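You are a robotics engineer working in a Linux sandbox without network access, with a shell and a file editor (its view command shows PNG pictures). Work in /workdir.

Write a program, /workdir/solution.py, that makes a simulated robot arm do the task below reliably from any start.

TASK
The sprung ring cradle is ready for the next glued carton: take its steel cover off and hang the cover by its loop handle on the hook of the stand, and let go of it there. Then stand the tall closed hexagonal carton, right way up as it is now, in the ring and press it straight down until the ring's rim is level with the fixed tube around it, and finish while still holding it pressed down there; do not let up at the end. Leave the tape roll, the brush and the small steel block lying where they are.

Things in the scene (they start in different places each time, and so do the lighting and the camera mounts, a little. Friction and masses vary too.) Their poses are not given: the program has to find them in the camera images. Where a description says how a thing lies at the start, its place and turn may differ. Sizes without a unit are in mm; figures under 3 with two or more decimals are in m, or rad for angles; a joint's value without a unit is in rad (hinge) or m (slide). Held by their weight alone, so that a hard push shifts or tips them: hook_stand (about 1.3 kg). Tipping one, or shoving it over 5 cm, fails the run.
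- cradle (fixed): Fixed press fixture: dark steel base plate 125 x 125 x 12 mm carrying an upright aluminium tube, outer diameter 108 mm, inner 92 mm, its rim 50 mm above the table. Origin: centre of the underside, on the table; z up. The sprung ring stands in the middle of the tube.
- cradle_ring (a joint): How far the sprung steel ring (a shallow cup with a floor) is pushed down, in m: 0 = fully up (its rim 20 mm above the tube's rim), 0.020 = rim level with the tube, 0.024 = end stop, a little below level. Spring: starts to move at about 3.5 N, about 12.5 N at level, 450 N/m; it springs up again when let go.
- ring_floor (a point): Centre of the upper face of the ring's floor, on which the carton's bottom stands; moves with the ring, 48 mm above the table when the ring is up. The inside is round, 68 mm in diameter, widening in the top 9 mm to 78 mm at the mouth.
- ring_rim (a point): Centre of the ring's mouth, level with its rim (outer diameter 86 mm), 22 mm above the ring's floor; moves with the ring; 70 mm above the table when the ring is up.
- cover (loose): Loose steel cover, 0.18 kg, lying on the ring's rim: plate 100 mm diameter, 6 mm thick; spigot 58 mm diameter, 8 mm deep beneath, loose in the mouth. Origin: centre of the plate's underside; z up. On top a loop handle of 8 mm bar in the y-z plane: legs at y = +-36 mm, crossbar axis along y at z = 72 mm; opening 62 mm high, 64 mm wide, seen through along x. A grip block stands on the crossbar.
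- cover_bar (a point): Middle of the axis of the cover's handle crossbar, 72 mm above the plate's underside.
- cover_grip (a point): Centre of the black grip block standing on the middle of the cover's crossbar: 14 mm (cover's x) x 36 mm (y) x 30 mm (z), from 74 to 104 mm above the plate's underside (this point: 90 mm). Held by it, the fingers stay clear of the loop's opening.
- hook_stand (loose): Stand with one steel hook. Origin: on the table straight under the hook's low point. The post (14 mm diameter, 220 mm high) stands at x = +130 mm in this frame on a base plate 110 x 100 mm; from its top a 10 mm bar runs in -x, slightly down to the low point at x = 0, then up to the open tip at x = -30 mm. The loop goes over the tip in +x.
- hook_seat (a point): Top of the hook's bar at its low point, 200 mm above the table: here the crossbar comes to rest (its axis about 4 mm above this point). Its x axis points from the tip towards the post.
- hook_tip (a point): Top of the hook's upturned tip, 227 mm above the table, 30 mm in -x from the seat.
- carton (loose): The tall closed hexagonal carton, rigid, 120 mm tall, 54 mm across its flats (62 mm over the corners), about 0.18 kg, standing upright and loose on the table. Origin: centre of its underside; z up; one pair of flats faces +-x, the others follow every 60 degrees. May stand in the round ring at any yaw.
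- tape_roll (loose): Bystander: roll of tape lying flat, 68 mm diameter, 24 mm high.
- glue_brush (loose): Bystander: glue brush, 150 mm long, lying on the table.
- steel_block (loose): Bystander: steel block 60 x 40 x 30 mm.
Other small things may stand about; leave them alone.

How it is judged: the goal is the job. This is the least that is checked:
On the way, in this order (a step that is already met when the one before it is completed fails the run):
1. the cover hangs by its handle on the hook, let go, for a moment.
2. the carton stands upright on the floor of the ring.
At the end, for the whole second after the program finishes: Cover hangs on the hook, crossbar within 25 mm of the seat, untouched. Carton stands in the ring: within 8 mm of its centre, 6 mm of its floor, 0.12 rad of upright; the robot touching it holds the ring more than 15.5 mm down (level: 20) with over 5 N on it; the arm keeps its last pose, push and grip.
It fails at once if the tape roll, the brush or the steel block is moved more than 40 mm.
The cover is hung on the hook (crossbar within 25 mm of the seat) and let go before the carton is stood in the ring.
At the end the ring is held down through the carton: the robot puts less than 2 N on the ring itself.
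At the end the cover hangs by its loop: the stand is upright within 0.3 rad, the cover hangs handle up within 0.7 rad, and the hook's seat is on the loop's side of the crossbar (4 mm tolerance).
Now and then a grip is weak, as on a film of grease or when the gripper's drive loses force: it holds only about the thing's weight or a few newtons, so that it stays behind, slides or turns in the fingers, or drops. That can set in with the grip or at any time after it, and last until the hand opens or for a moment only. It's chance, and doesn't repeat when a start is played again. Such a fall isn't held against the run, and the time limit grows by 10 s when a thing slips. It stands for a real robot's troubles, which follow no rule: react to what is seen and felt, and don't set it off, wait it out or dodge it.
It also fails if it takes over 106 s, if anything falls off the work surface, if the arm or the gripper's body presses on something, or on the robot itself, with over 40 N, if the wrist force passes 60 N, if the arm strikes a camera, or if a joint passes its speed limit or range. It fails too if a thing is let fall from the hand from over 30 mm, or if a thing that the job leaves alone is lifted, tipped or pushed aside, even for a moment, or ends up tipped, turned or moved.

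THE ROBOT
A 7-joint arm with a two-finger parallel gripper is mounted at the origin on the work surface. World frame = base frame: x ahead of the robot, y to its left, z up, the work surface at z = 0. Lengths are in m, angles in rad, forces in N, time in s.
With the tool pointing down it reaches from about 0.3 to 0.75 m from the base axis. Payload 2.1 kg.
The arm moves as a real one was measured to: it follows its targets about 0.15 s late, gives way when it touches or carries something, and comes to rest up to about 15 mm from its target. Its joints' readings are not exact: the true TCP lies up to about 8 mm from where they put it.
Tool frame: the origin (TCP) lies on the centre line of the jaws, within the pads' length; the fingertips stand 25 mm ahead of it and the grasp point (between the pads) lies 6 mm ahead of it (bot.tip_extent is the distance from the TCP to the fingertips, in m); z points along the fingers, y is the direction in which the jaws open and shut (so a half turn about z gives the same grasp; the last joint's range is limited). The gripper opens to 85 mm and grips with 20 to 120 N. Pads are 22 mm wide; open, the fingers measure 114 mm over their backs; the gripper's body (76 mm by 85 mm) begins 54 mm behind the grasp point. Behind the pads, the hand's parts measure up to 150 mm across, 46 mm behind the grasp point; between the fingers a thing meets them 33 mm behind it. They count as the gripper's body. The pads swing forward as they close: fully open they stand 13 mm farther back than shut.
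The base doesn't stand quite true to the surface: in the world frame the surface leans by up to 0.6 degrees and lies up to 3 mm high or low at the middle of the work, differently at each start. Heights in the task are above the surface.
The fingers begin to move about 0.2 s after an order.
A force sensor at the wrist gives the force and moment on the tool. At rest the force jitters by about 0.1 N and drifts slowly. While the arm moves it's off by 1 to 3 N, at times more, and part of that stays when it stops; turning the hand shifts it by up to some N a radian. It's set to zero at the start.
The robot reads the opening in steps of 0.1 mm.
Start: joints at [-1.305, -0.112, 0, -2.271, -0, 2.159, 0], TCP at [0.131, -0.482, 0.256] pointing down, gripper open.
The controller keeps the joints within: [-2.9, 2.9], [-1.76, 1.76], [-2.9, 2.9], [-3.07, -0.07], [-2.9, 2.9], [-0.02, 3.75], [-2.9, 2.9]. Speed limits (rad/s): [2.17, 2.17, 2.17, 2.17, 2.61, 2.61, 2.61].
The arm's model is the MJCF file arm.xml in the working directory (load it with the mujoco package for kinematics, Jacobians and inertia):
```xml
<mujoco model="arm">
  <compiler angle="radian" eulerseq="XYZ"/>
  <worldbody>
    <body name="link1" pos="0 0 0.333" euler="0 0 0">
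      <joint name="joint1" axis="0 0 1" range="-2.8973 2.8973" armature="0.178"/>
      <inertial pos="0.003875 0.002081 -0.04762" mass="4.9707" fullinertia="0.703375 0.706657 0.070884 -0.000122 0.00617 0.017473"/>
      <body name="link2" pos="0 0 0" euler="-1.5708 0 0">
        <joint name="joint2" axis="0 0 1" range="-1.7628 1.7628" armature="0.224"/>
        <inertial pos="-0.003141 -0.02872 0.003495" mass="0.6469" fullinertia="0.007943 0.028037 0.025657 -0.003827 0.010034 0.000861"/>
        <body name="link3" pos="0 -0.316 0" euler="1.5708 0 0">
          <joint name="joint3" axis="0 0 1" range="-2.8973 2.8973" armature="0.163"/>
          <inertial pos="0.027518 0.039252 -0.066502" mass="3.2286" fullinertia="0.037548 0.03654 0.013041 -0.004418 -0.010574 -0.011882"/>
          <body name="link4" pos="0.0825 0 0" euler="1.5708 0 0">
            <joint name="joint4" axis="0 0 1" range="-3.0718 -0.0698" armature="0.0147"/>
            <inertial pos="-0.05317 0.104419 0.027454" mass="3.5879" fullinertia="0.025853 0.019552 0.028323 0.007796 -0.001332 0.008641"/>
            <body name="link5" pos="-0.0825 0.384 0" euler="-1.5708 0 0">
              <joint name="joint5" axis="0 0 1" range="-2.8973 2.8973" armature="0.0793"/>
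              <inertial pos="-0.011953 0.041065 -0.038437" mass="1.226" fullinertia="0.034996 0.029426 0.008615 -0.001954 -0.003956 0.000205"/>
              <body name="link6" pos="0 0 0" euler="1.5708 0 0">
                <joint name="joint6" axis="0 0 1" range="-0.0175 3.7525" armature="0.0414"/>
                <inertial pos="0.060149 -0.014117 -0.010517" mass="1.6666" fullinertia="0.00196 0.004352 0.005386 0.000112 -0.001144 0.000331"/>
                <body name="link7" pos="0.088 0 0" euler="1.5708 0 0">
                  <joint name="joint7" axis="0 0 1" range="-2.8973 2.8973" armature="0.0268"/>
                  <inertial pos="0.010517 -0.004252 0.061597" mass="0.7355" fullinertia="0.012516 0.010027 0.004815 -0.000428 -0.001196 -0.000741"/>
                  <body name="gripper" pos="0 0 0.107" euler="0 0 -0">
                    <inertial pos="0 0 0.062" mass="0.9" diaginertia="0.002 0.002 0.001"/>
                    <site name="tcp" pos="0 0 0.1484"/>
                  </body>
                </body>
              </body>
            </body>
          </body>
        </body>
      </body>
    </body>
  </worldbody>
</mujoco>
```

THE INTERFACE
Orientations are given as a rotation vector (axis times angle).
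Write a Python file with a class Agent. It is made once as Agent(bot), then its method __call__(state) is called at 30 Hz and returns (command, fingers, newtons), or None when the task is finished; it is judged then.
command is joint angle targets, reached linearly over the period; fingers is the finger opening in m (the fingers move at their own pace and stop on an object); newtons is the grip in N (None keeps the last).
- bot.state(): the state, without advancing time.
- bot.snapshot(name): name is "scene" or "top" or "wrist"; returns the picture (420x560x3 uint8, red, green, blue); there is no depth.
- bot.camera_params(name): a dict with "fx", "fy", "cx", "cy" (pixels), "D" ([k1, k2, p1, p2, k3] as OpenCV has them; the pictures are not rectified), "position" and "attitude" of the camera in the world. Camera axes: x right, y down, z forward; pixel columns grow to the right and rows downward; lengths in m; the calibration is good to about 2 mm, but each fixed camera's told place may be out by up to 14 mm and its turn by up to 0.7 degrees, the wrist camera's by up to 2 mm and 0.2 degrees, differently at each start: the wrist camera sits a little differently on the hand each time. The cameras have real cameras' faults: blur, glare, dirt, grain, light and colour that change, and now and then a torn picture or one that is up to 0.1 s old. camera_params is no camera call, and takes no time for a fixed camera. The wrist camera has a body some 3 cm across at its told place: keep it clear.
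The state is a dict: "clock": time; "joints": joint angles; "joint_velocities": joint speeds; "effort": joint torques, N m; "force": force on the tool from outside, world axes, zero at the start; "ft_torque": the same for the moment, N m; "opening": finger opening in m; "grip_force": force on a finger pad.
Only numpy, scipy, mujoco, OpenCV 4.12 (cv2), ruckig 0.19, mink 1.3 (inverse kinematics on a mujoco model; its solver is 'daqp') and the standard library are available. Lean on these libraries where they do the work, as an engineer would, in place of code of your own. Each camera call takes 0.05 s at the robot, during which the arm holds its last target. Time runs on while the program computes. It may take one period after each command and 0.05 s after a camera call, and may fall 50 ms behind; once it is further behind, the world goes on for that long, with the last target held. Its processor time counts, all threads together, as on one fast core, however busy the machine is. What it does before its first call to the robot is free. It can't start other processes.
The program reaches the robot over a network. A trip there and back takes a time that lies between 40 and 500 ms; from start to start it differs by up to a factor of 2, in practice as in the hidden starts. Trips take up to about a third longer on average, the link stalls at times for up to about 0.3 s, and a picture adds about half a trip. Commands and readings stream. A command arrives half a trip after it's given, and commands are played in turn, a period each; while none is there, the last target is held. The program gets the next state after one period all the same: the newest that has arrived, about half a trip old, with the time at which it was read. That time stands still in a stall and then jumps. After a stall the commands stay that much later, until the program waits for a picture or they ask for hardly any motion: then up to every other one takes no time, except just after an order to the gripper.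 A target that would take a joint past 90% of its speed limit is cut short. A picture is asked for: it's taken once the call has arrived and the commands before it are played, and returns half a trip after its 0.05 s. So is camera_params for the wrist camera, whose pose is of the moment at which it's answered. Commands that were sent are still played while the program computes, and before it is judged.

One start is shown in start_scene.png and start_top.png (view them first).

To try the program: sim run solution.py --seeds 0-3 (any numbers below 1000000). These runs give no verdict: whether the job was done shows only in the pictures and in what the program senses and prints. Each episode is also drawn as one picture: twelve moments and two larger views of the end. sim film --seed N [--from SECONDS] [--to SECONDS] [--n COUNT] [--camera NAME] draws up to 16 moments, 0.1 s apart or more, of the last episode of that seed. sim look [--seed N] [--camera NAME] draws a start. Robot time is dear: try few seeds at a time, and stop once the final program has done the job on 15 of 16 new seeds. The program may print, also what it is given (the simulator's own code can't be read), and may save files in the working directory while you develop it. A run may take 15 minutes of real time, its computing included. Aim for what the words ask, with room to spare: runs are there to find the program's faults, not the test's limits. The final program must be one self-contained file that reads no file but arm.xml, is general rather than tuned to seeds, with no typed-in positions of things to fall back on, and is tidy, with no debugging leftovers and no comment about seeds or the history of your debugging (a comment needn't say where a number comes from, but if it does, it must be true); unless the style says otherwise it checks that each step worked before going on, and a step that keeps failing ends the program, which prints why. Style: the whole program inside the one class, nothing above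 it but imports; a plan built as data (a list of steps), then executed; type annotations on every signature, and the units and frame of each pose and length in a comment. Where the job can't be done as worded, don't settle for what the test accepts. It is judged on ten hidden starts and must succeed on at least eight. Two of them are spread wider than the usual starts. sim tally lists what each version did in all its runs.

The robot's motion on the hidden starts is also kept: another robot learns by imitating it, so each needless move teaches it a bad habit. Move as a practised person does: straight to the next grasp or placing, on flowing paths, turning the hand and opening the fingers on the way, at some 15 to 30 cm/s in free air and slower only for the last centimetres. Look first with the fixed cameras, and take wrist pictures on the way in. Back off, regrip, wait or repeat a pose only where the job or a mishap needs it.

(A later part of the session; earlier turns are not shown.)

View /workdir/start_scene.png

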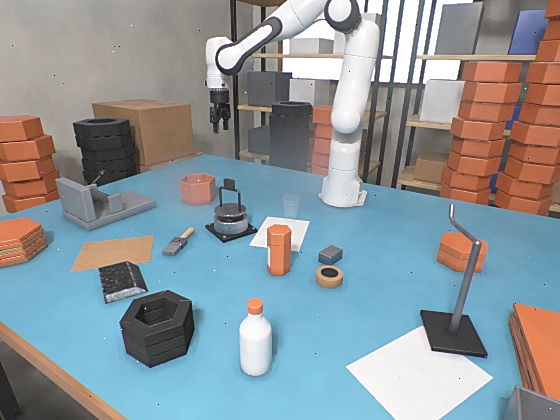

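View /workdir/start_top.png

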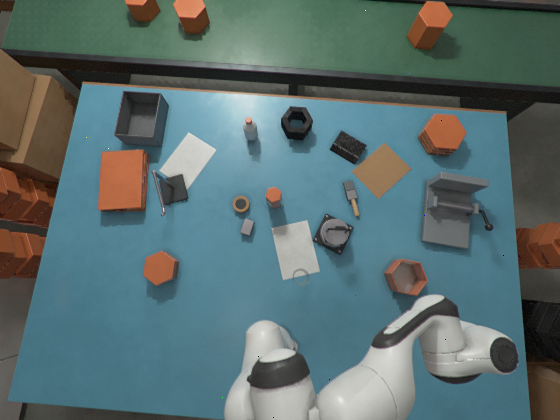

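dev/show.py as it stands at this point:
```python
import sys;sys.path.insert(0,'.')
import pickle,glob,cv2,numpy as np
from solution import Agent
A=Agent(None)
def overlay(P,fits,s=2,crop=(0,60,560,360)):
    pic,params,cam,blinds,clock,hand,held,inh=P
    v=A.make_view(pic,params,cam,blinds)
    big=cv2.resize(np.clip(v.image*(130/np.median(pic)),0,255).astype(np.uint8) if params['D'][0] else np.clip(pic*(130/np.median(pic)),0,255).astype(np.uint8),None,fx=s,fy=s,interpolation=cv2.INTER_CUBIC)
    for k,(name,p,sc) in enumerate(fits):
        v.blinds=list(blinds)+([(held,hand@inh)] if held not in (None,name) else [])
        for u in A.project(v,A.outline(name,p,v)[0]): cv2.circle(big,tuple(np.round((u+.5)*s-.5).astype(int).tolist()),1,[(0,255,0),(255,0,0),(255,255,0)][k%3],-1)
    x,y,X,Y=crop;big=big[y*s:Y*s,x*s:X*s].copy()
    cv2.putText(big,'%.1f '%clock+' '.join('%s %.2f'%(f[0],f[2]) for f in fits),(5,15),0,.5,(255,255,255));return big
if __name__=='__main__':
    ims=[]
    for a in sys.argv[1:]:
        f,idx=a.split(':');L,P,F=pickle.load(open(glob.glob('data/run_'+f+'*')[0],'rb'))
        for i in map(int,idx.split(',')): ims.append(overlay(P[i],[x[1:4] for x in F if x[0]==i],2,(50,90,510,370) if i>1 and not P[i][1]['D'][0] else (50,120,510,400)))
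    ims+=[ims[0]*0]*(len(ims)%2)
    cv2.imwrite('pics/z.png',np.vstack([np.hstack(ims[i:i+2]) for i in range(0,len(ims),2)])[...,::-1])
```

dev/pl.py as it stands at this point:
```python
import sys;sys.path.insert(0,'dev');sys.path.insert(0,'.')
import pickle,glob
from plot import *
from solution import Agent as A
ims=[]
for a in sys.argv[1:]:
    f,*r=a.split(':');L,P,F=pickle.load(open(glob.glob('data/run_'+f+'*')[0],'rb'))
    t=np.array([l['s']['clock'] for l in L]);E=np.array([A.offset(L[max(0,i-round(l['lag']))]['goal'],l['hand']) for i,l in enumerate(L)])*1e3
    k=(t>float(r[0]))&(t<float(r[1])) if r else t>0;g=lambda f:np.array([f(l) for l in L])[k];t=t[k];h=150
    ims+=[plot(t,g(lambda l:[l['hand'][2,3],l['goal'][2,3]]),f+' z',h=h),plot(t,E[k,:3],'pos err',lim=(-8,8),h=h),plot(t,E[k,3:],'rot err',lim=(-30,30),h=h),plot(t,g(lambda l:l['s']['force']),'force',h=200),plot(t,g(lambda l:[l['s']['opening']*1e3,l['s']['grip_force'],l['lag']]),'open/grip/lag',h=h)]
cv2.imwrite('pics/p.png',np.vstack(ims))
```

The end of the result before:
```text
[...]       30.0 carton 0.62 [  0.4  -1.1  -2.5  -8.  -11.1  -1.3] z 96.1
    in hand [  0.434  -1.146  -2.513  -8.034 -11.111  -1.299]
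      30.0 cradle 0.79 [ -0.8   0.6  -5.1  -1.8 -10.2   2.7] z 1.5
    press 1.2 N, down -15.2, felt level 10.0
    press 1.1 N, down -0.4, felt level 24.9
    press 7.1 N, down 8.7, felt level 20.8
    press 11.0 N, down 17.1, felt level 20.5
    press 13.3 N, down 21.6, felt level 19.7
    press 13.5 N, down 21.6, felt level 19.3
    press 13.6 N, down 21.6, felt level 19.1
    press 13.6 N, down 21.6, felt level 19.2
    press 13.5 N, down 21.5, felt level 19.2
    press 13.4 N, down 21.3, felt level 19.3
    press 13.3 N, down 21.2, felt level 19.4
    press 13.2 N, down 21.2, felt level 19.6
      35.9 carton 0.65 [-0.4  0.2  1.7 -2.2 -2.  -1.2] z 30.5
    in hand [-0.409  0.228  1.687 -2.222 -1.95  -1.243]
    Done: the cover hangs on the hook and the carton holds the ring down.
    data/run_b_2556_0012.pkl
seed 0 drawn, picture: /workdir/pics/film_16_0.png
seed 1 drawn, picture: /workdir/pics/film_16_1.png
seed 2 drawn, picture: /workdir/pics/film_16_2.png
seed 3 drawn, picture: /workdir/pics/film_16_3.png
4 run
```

```bash
cd /workdir; python dev/show.py b_2485:3,4 b_2541:3,4,5,7 b_2655:4,8; python dev/pl.py b_2556:7:24 b_2655:21:32
```

View /workdir/pics/z.png

View /workdir/pics/p.png

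View /workdir/pics/film_16_1.png

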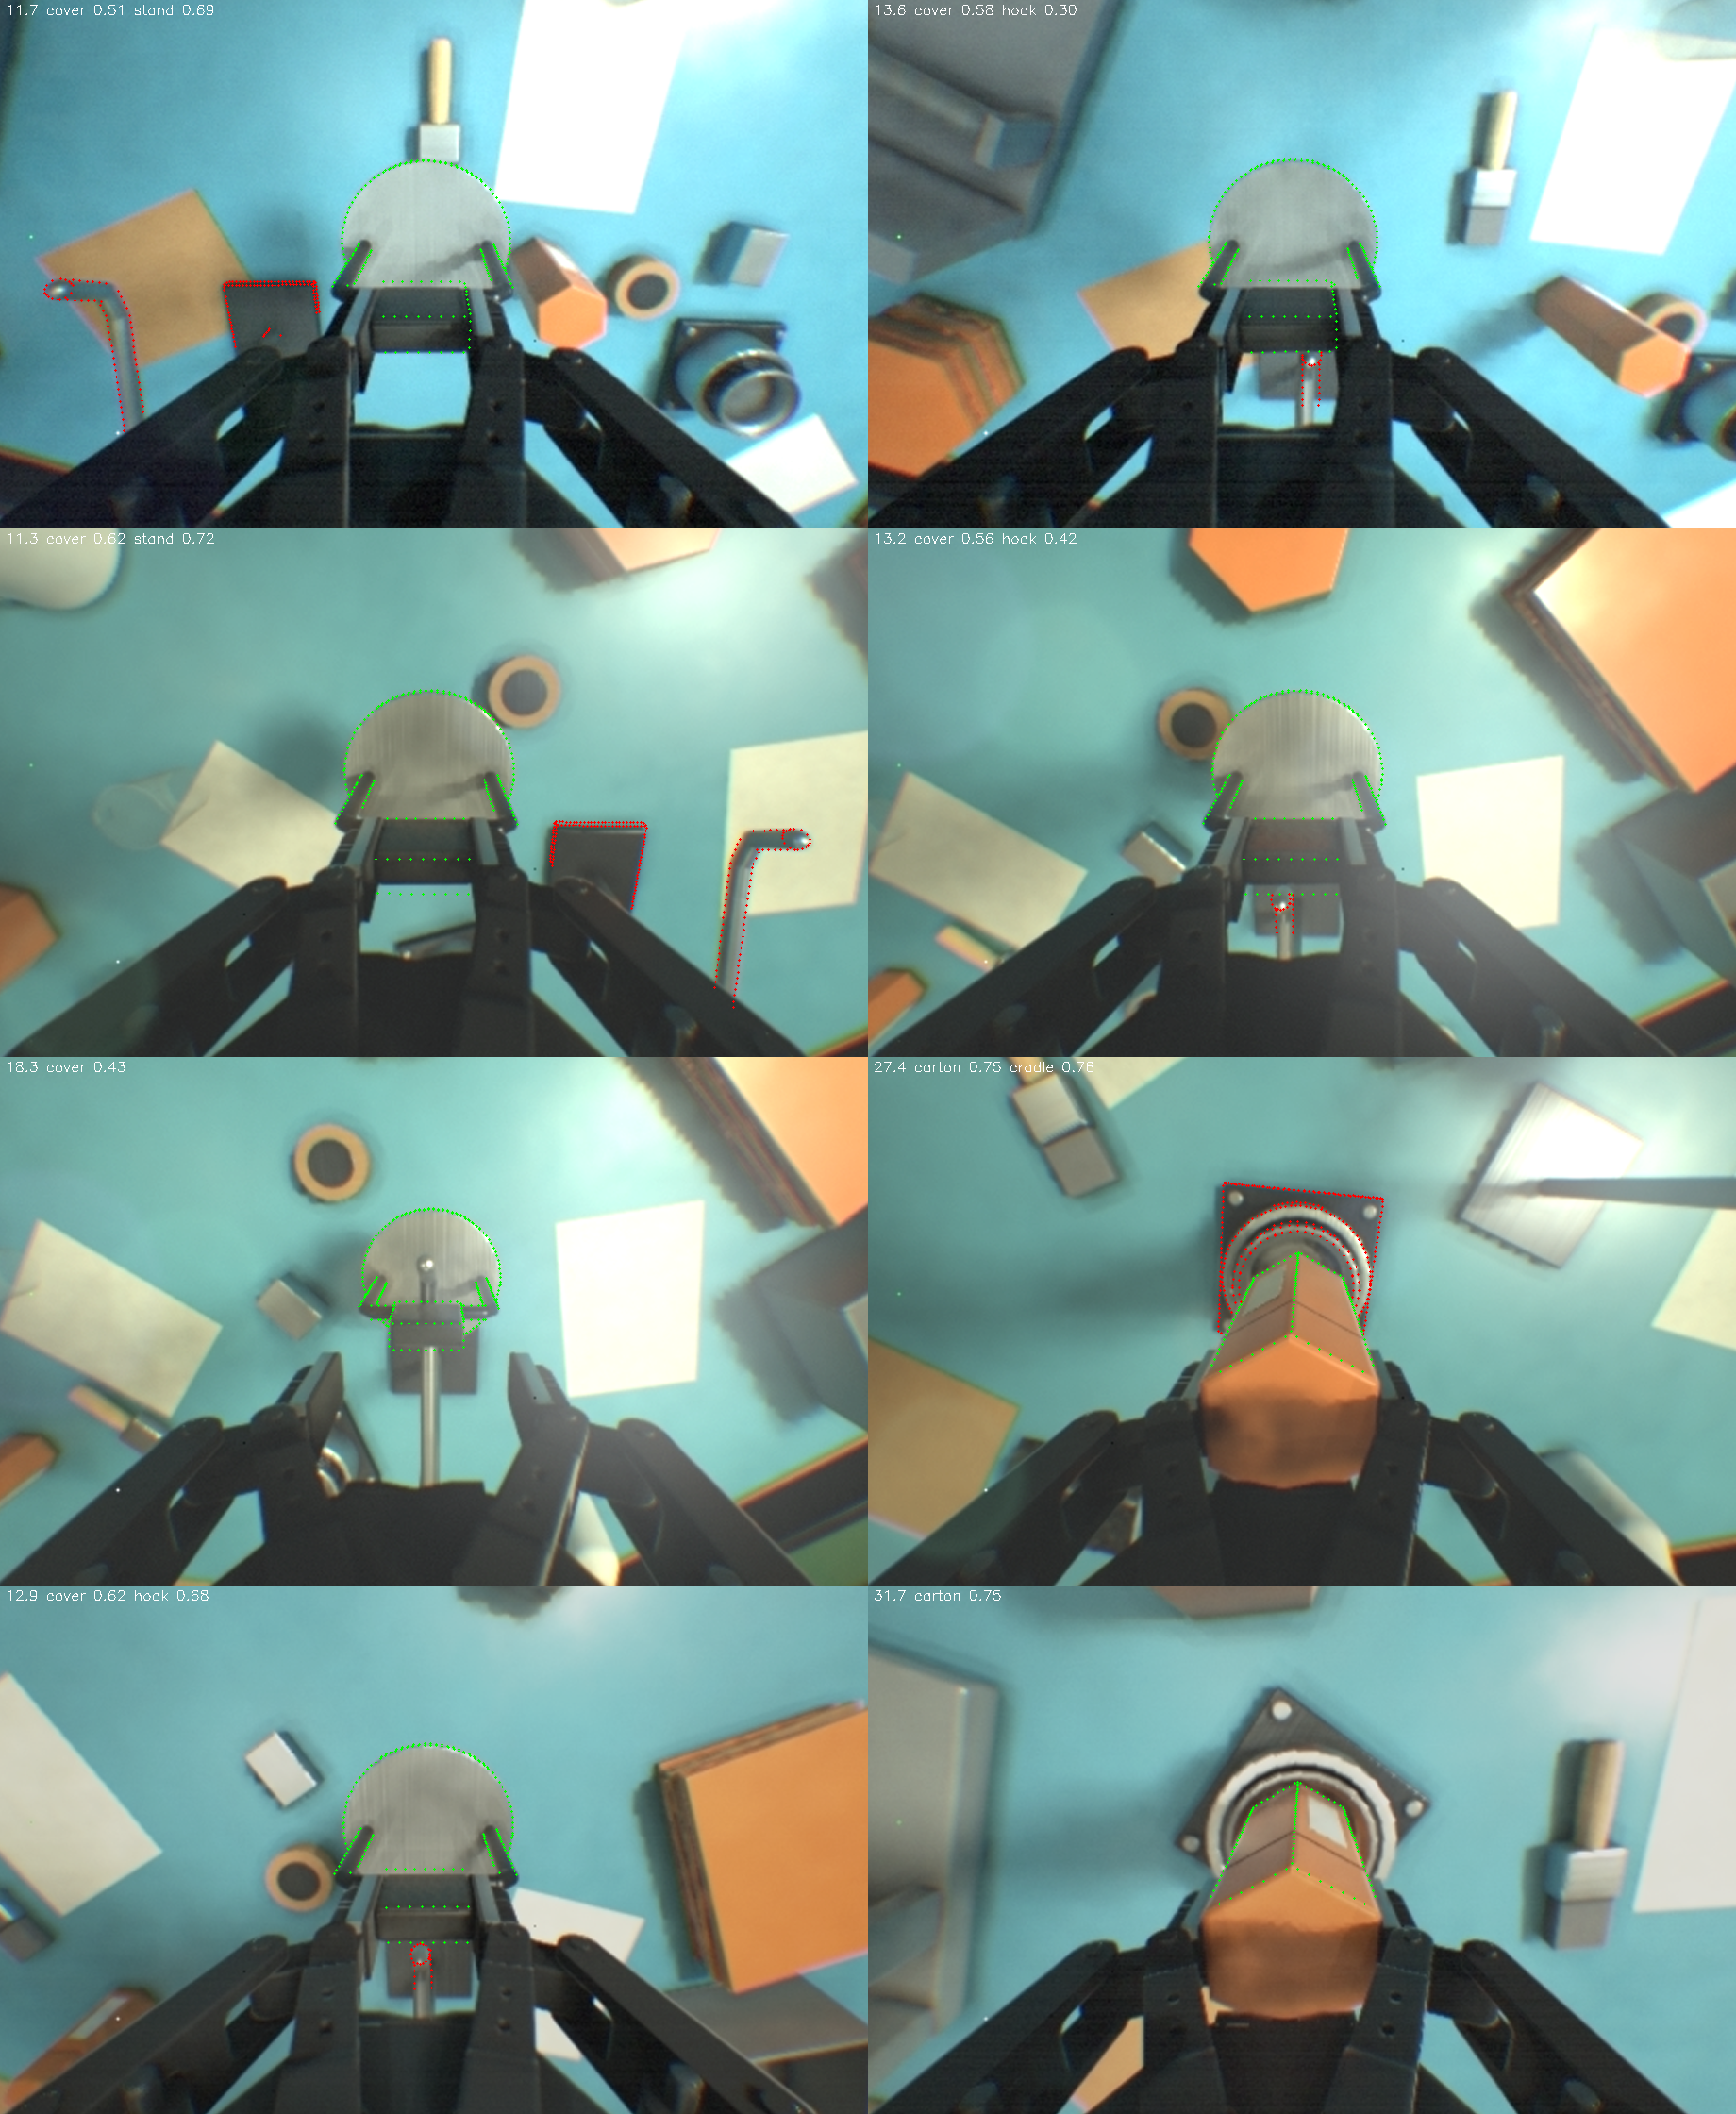

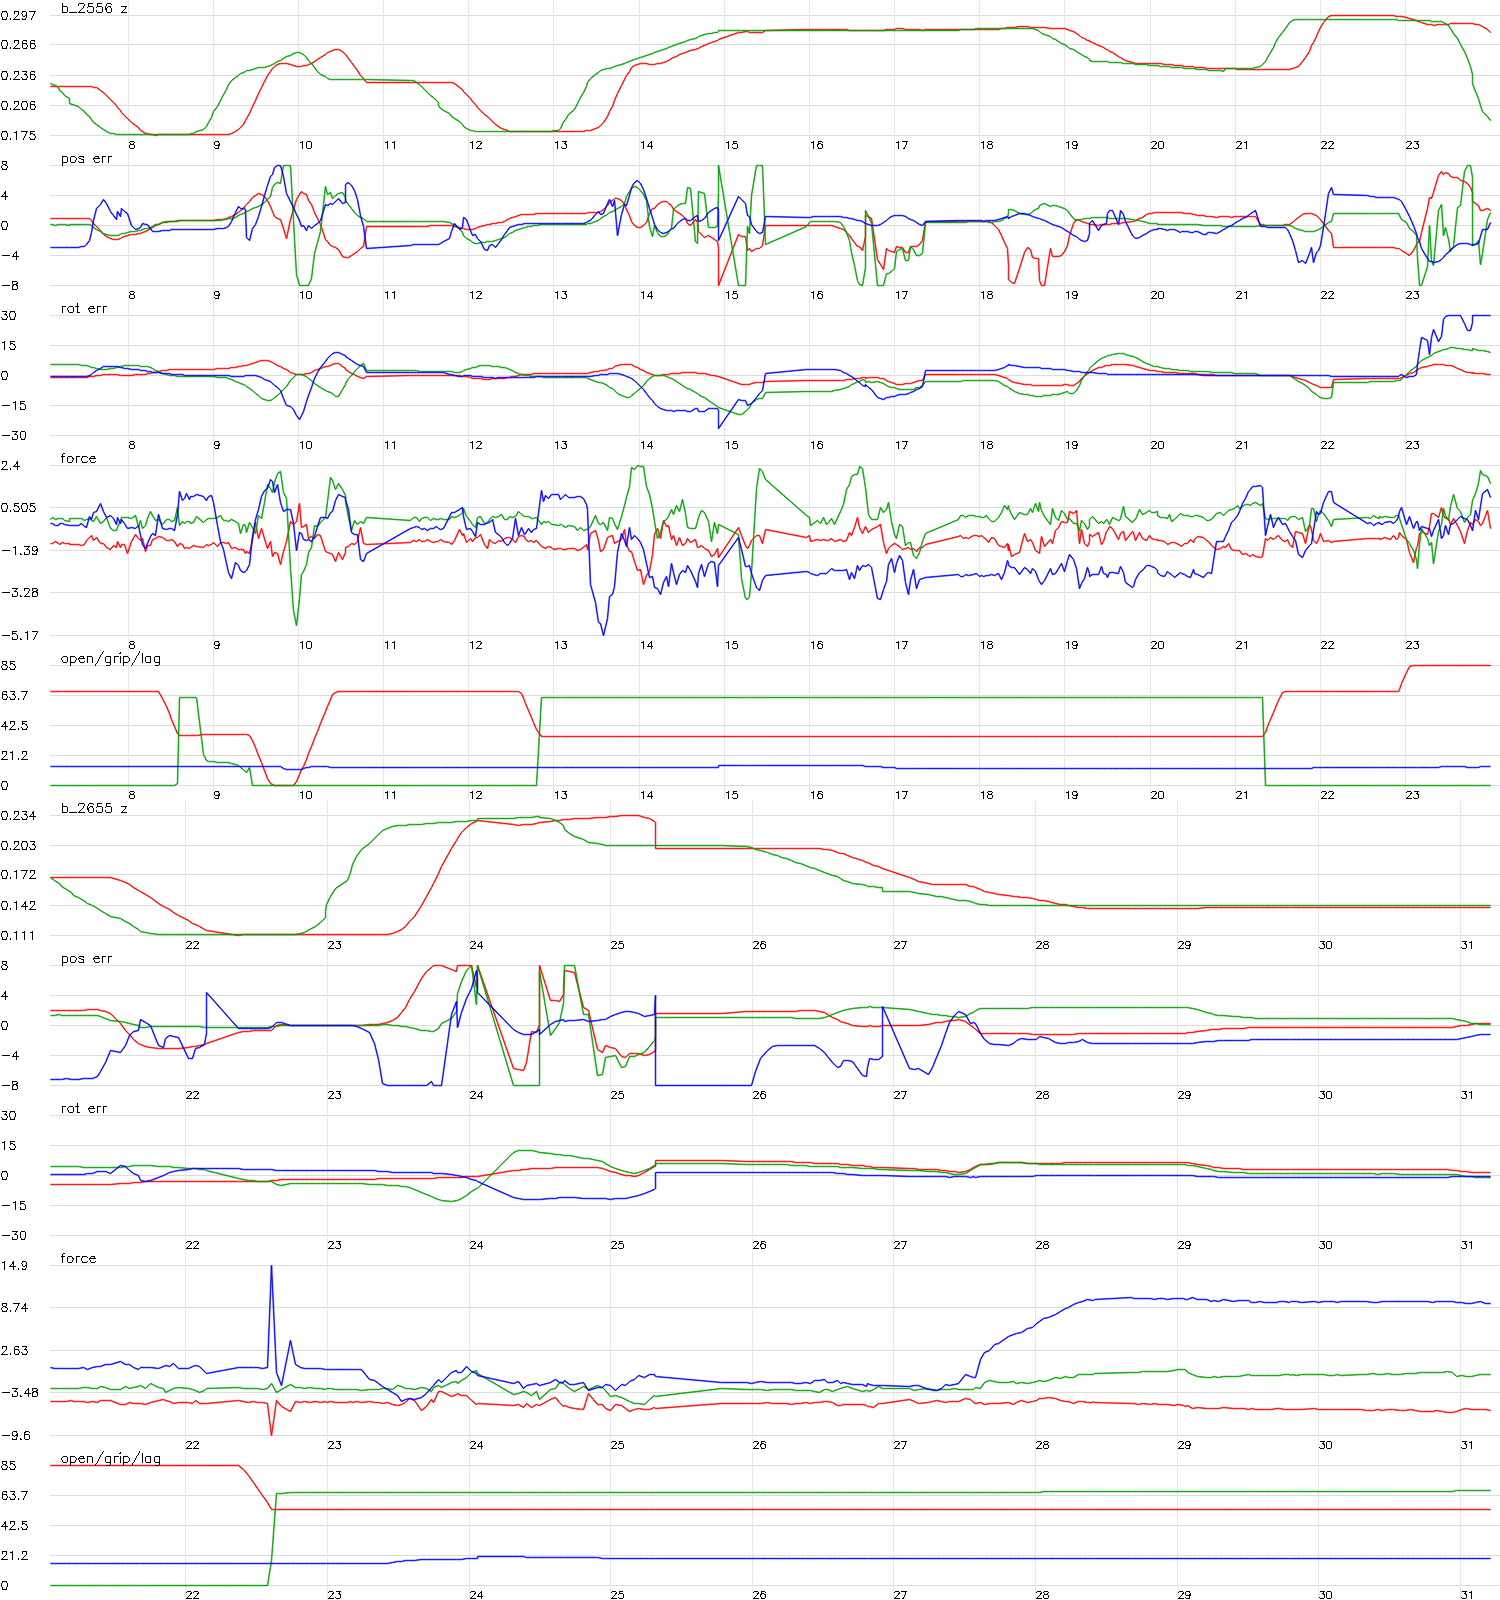

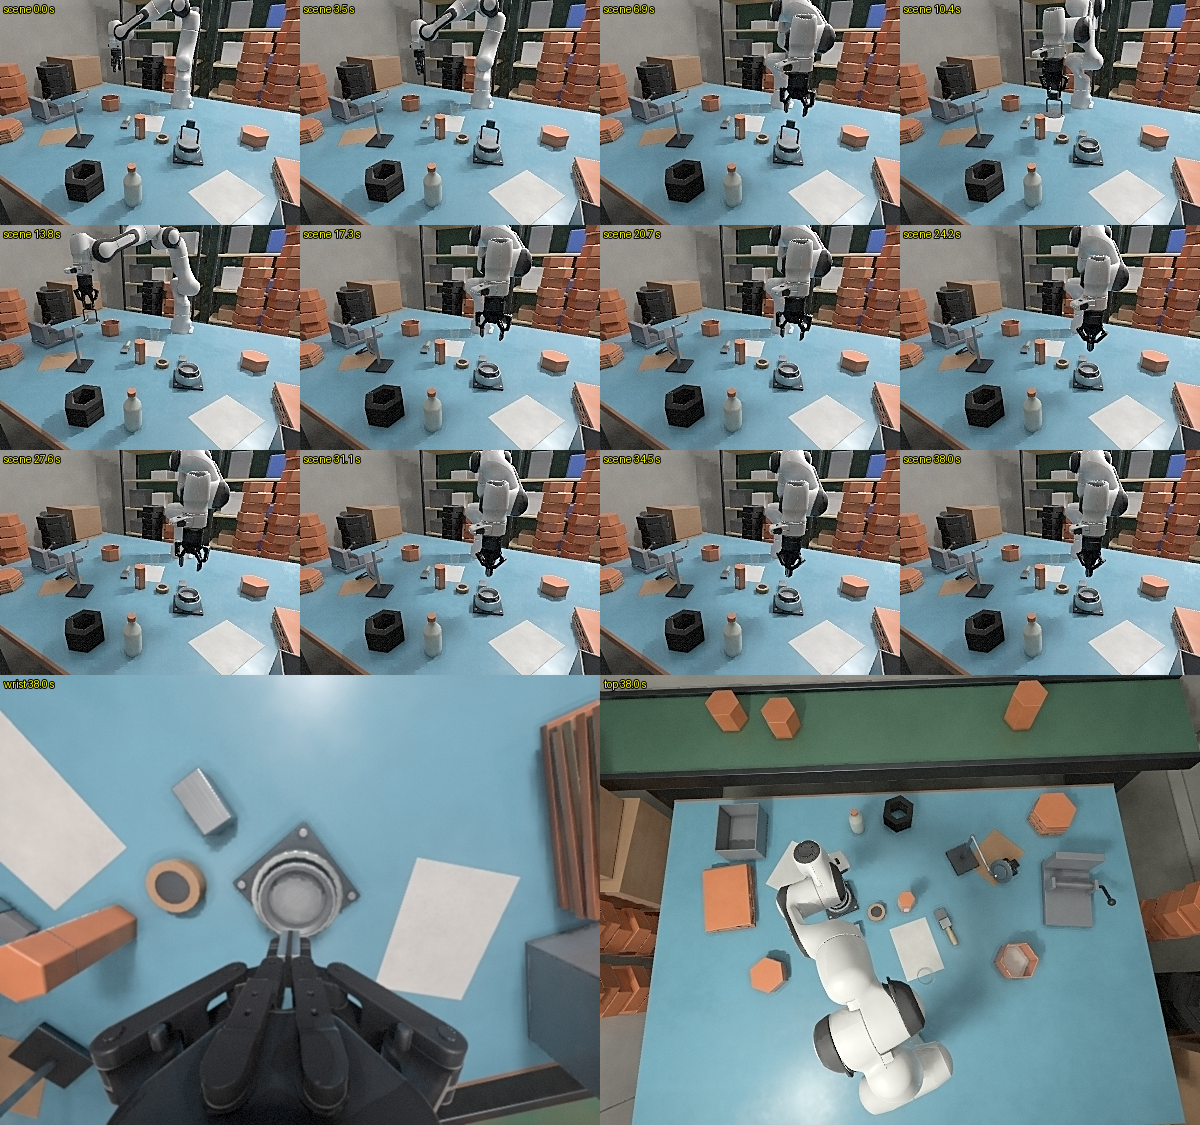

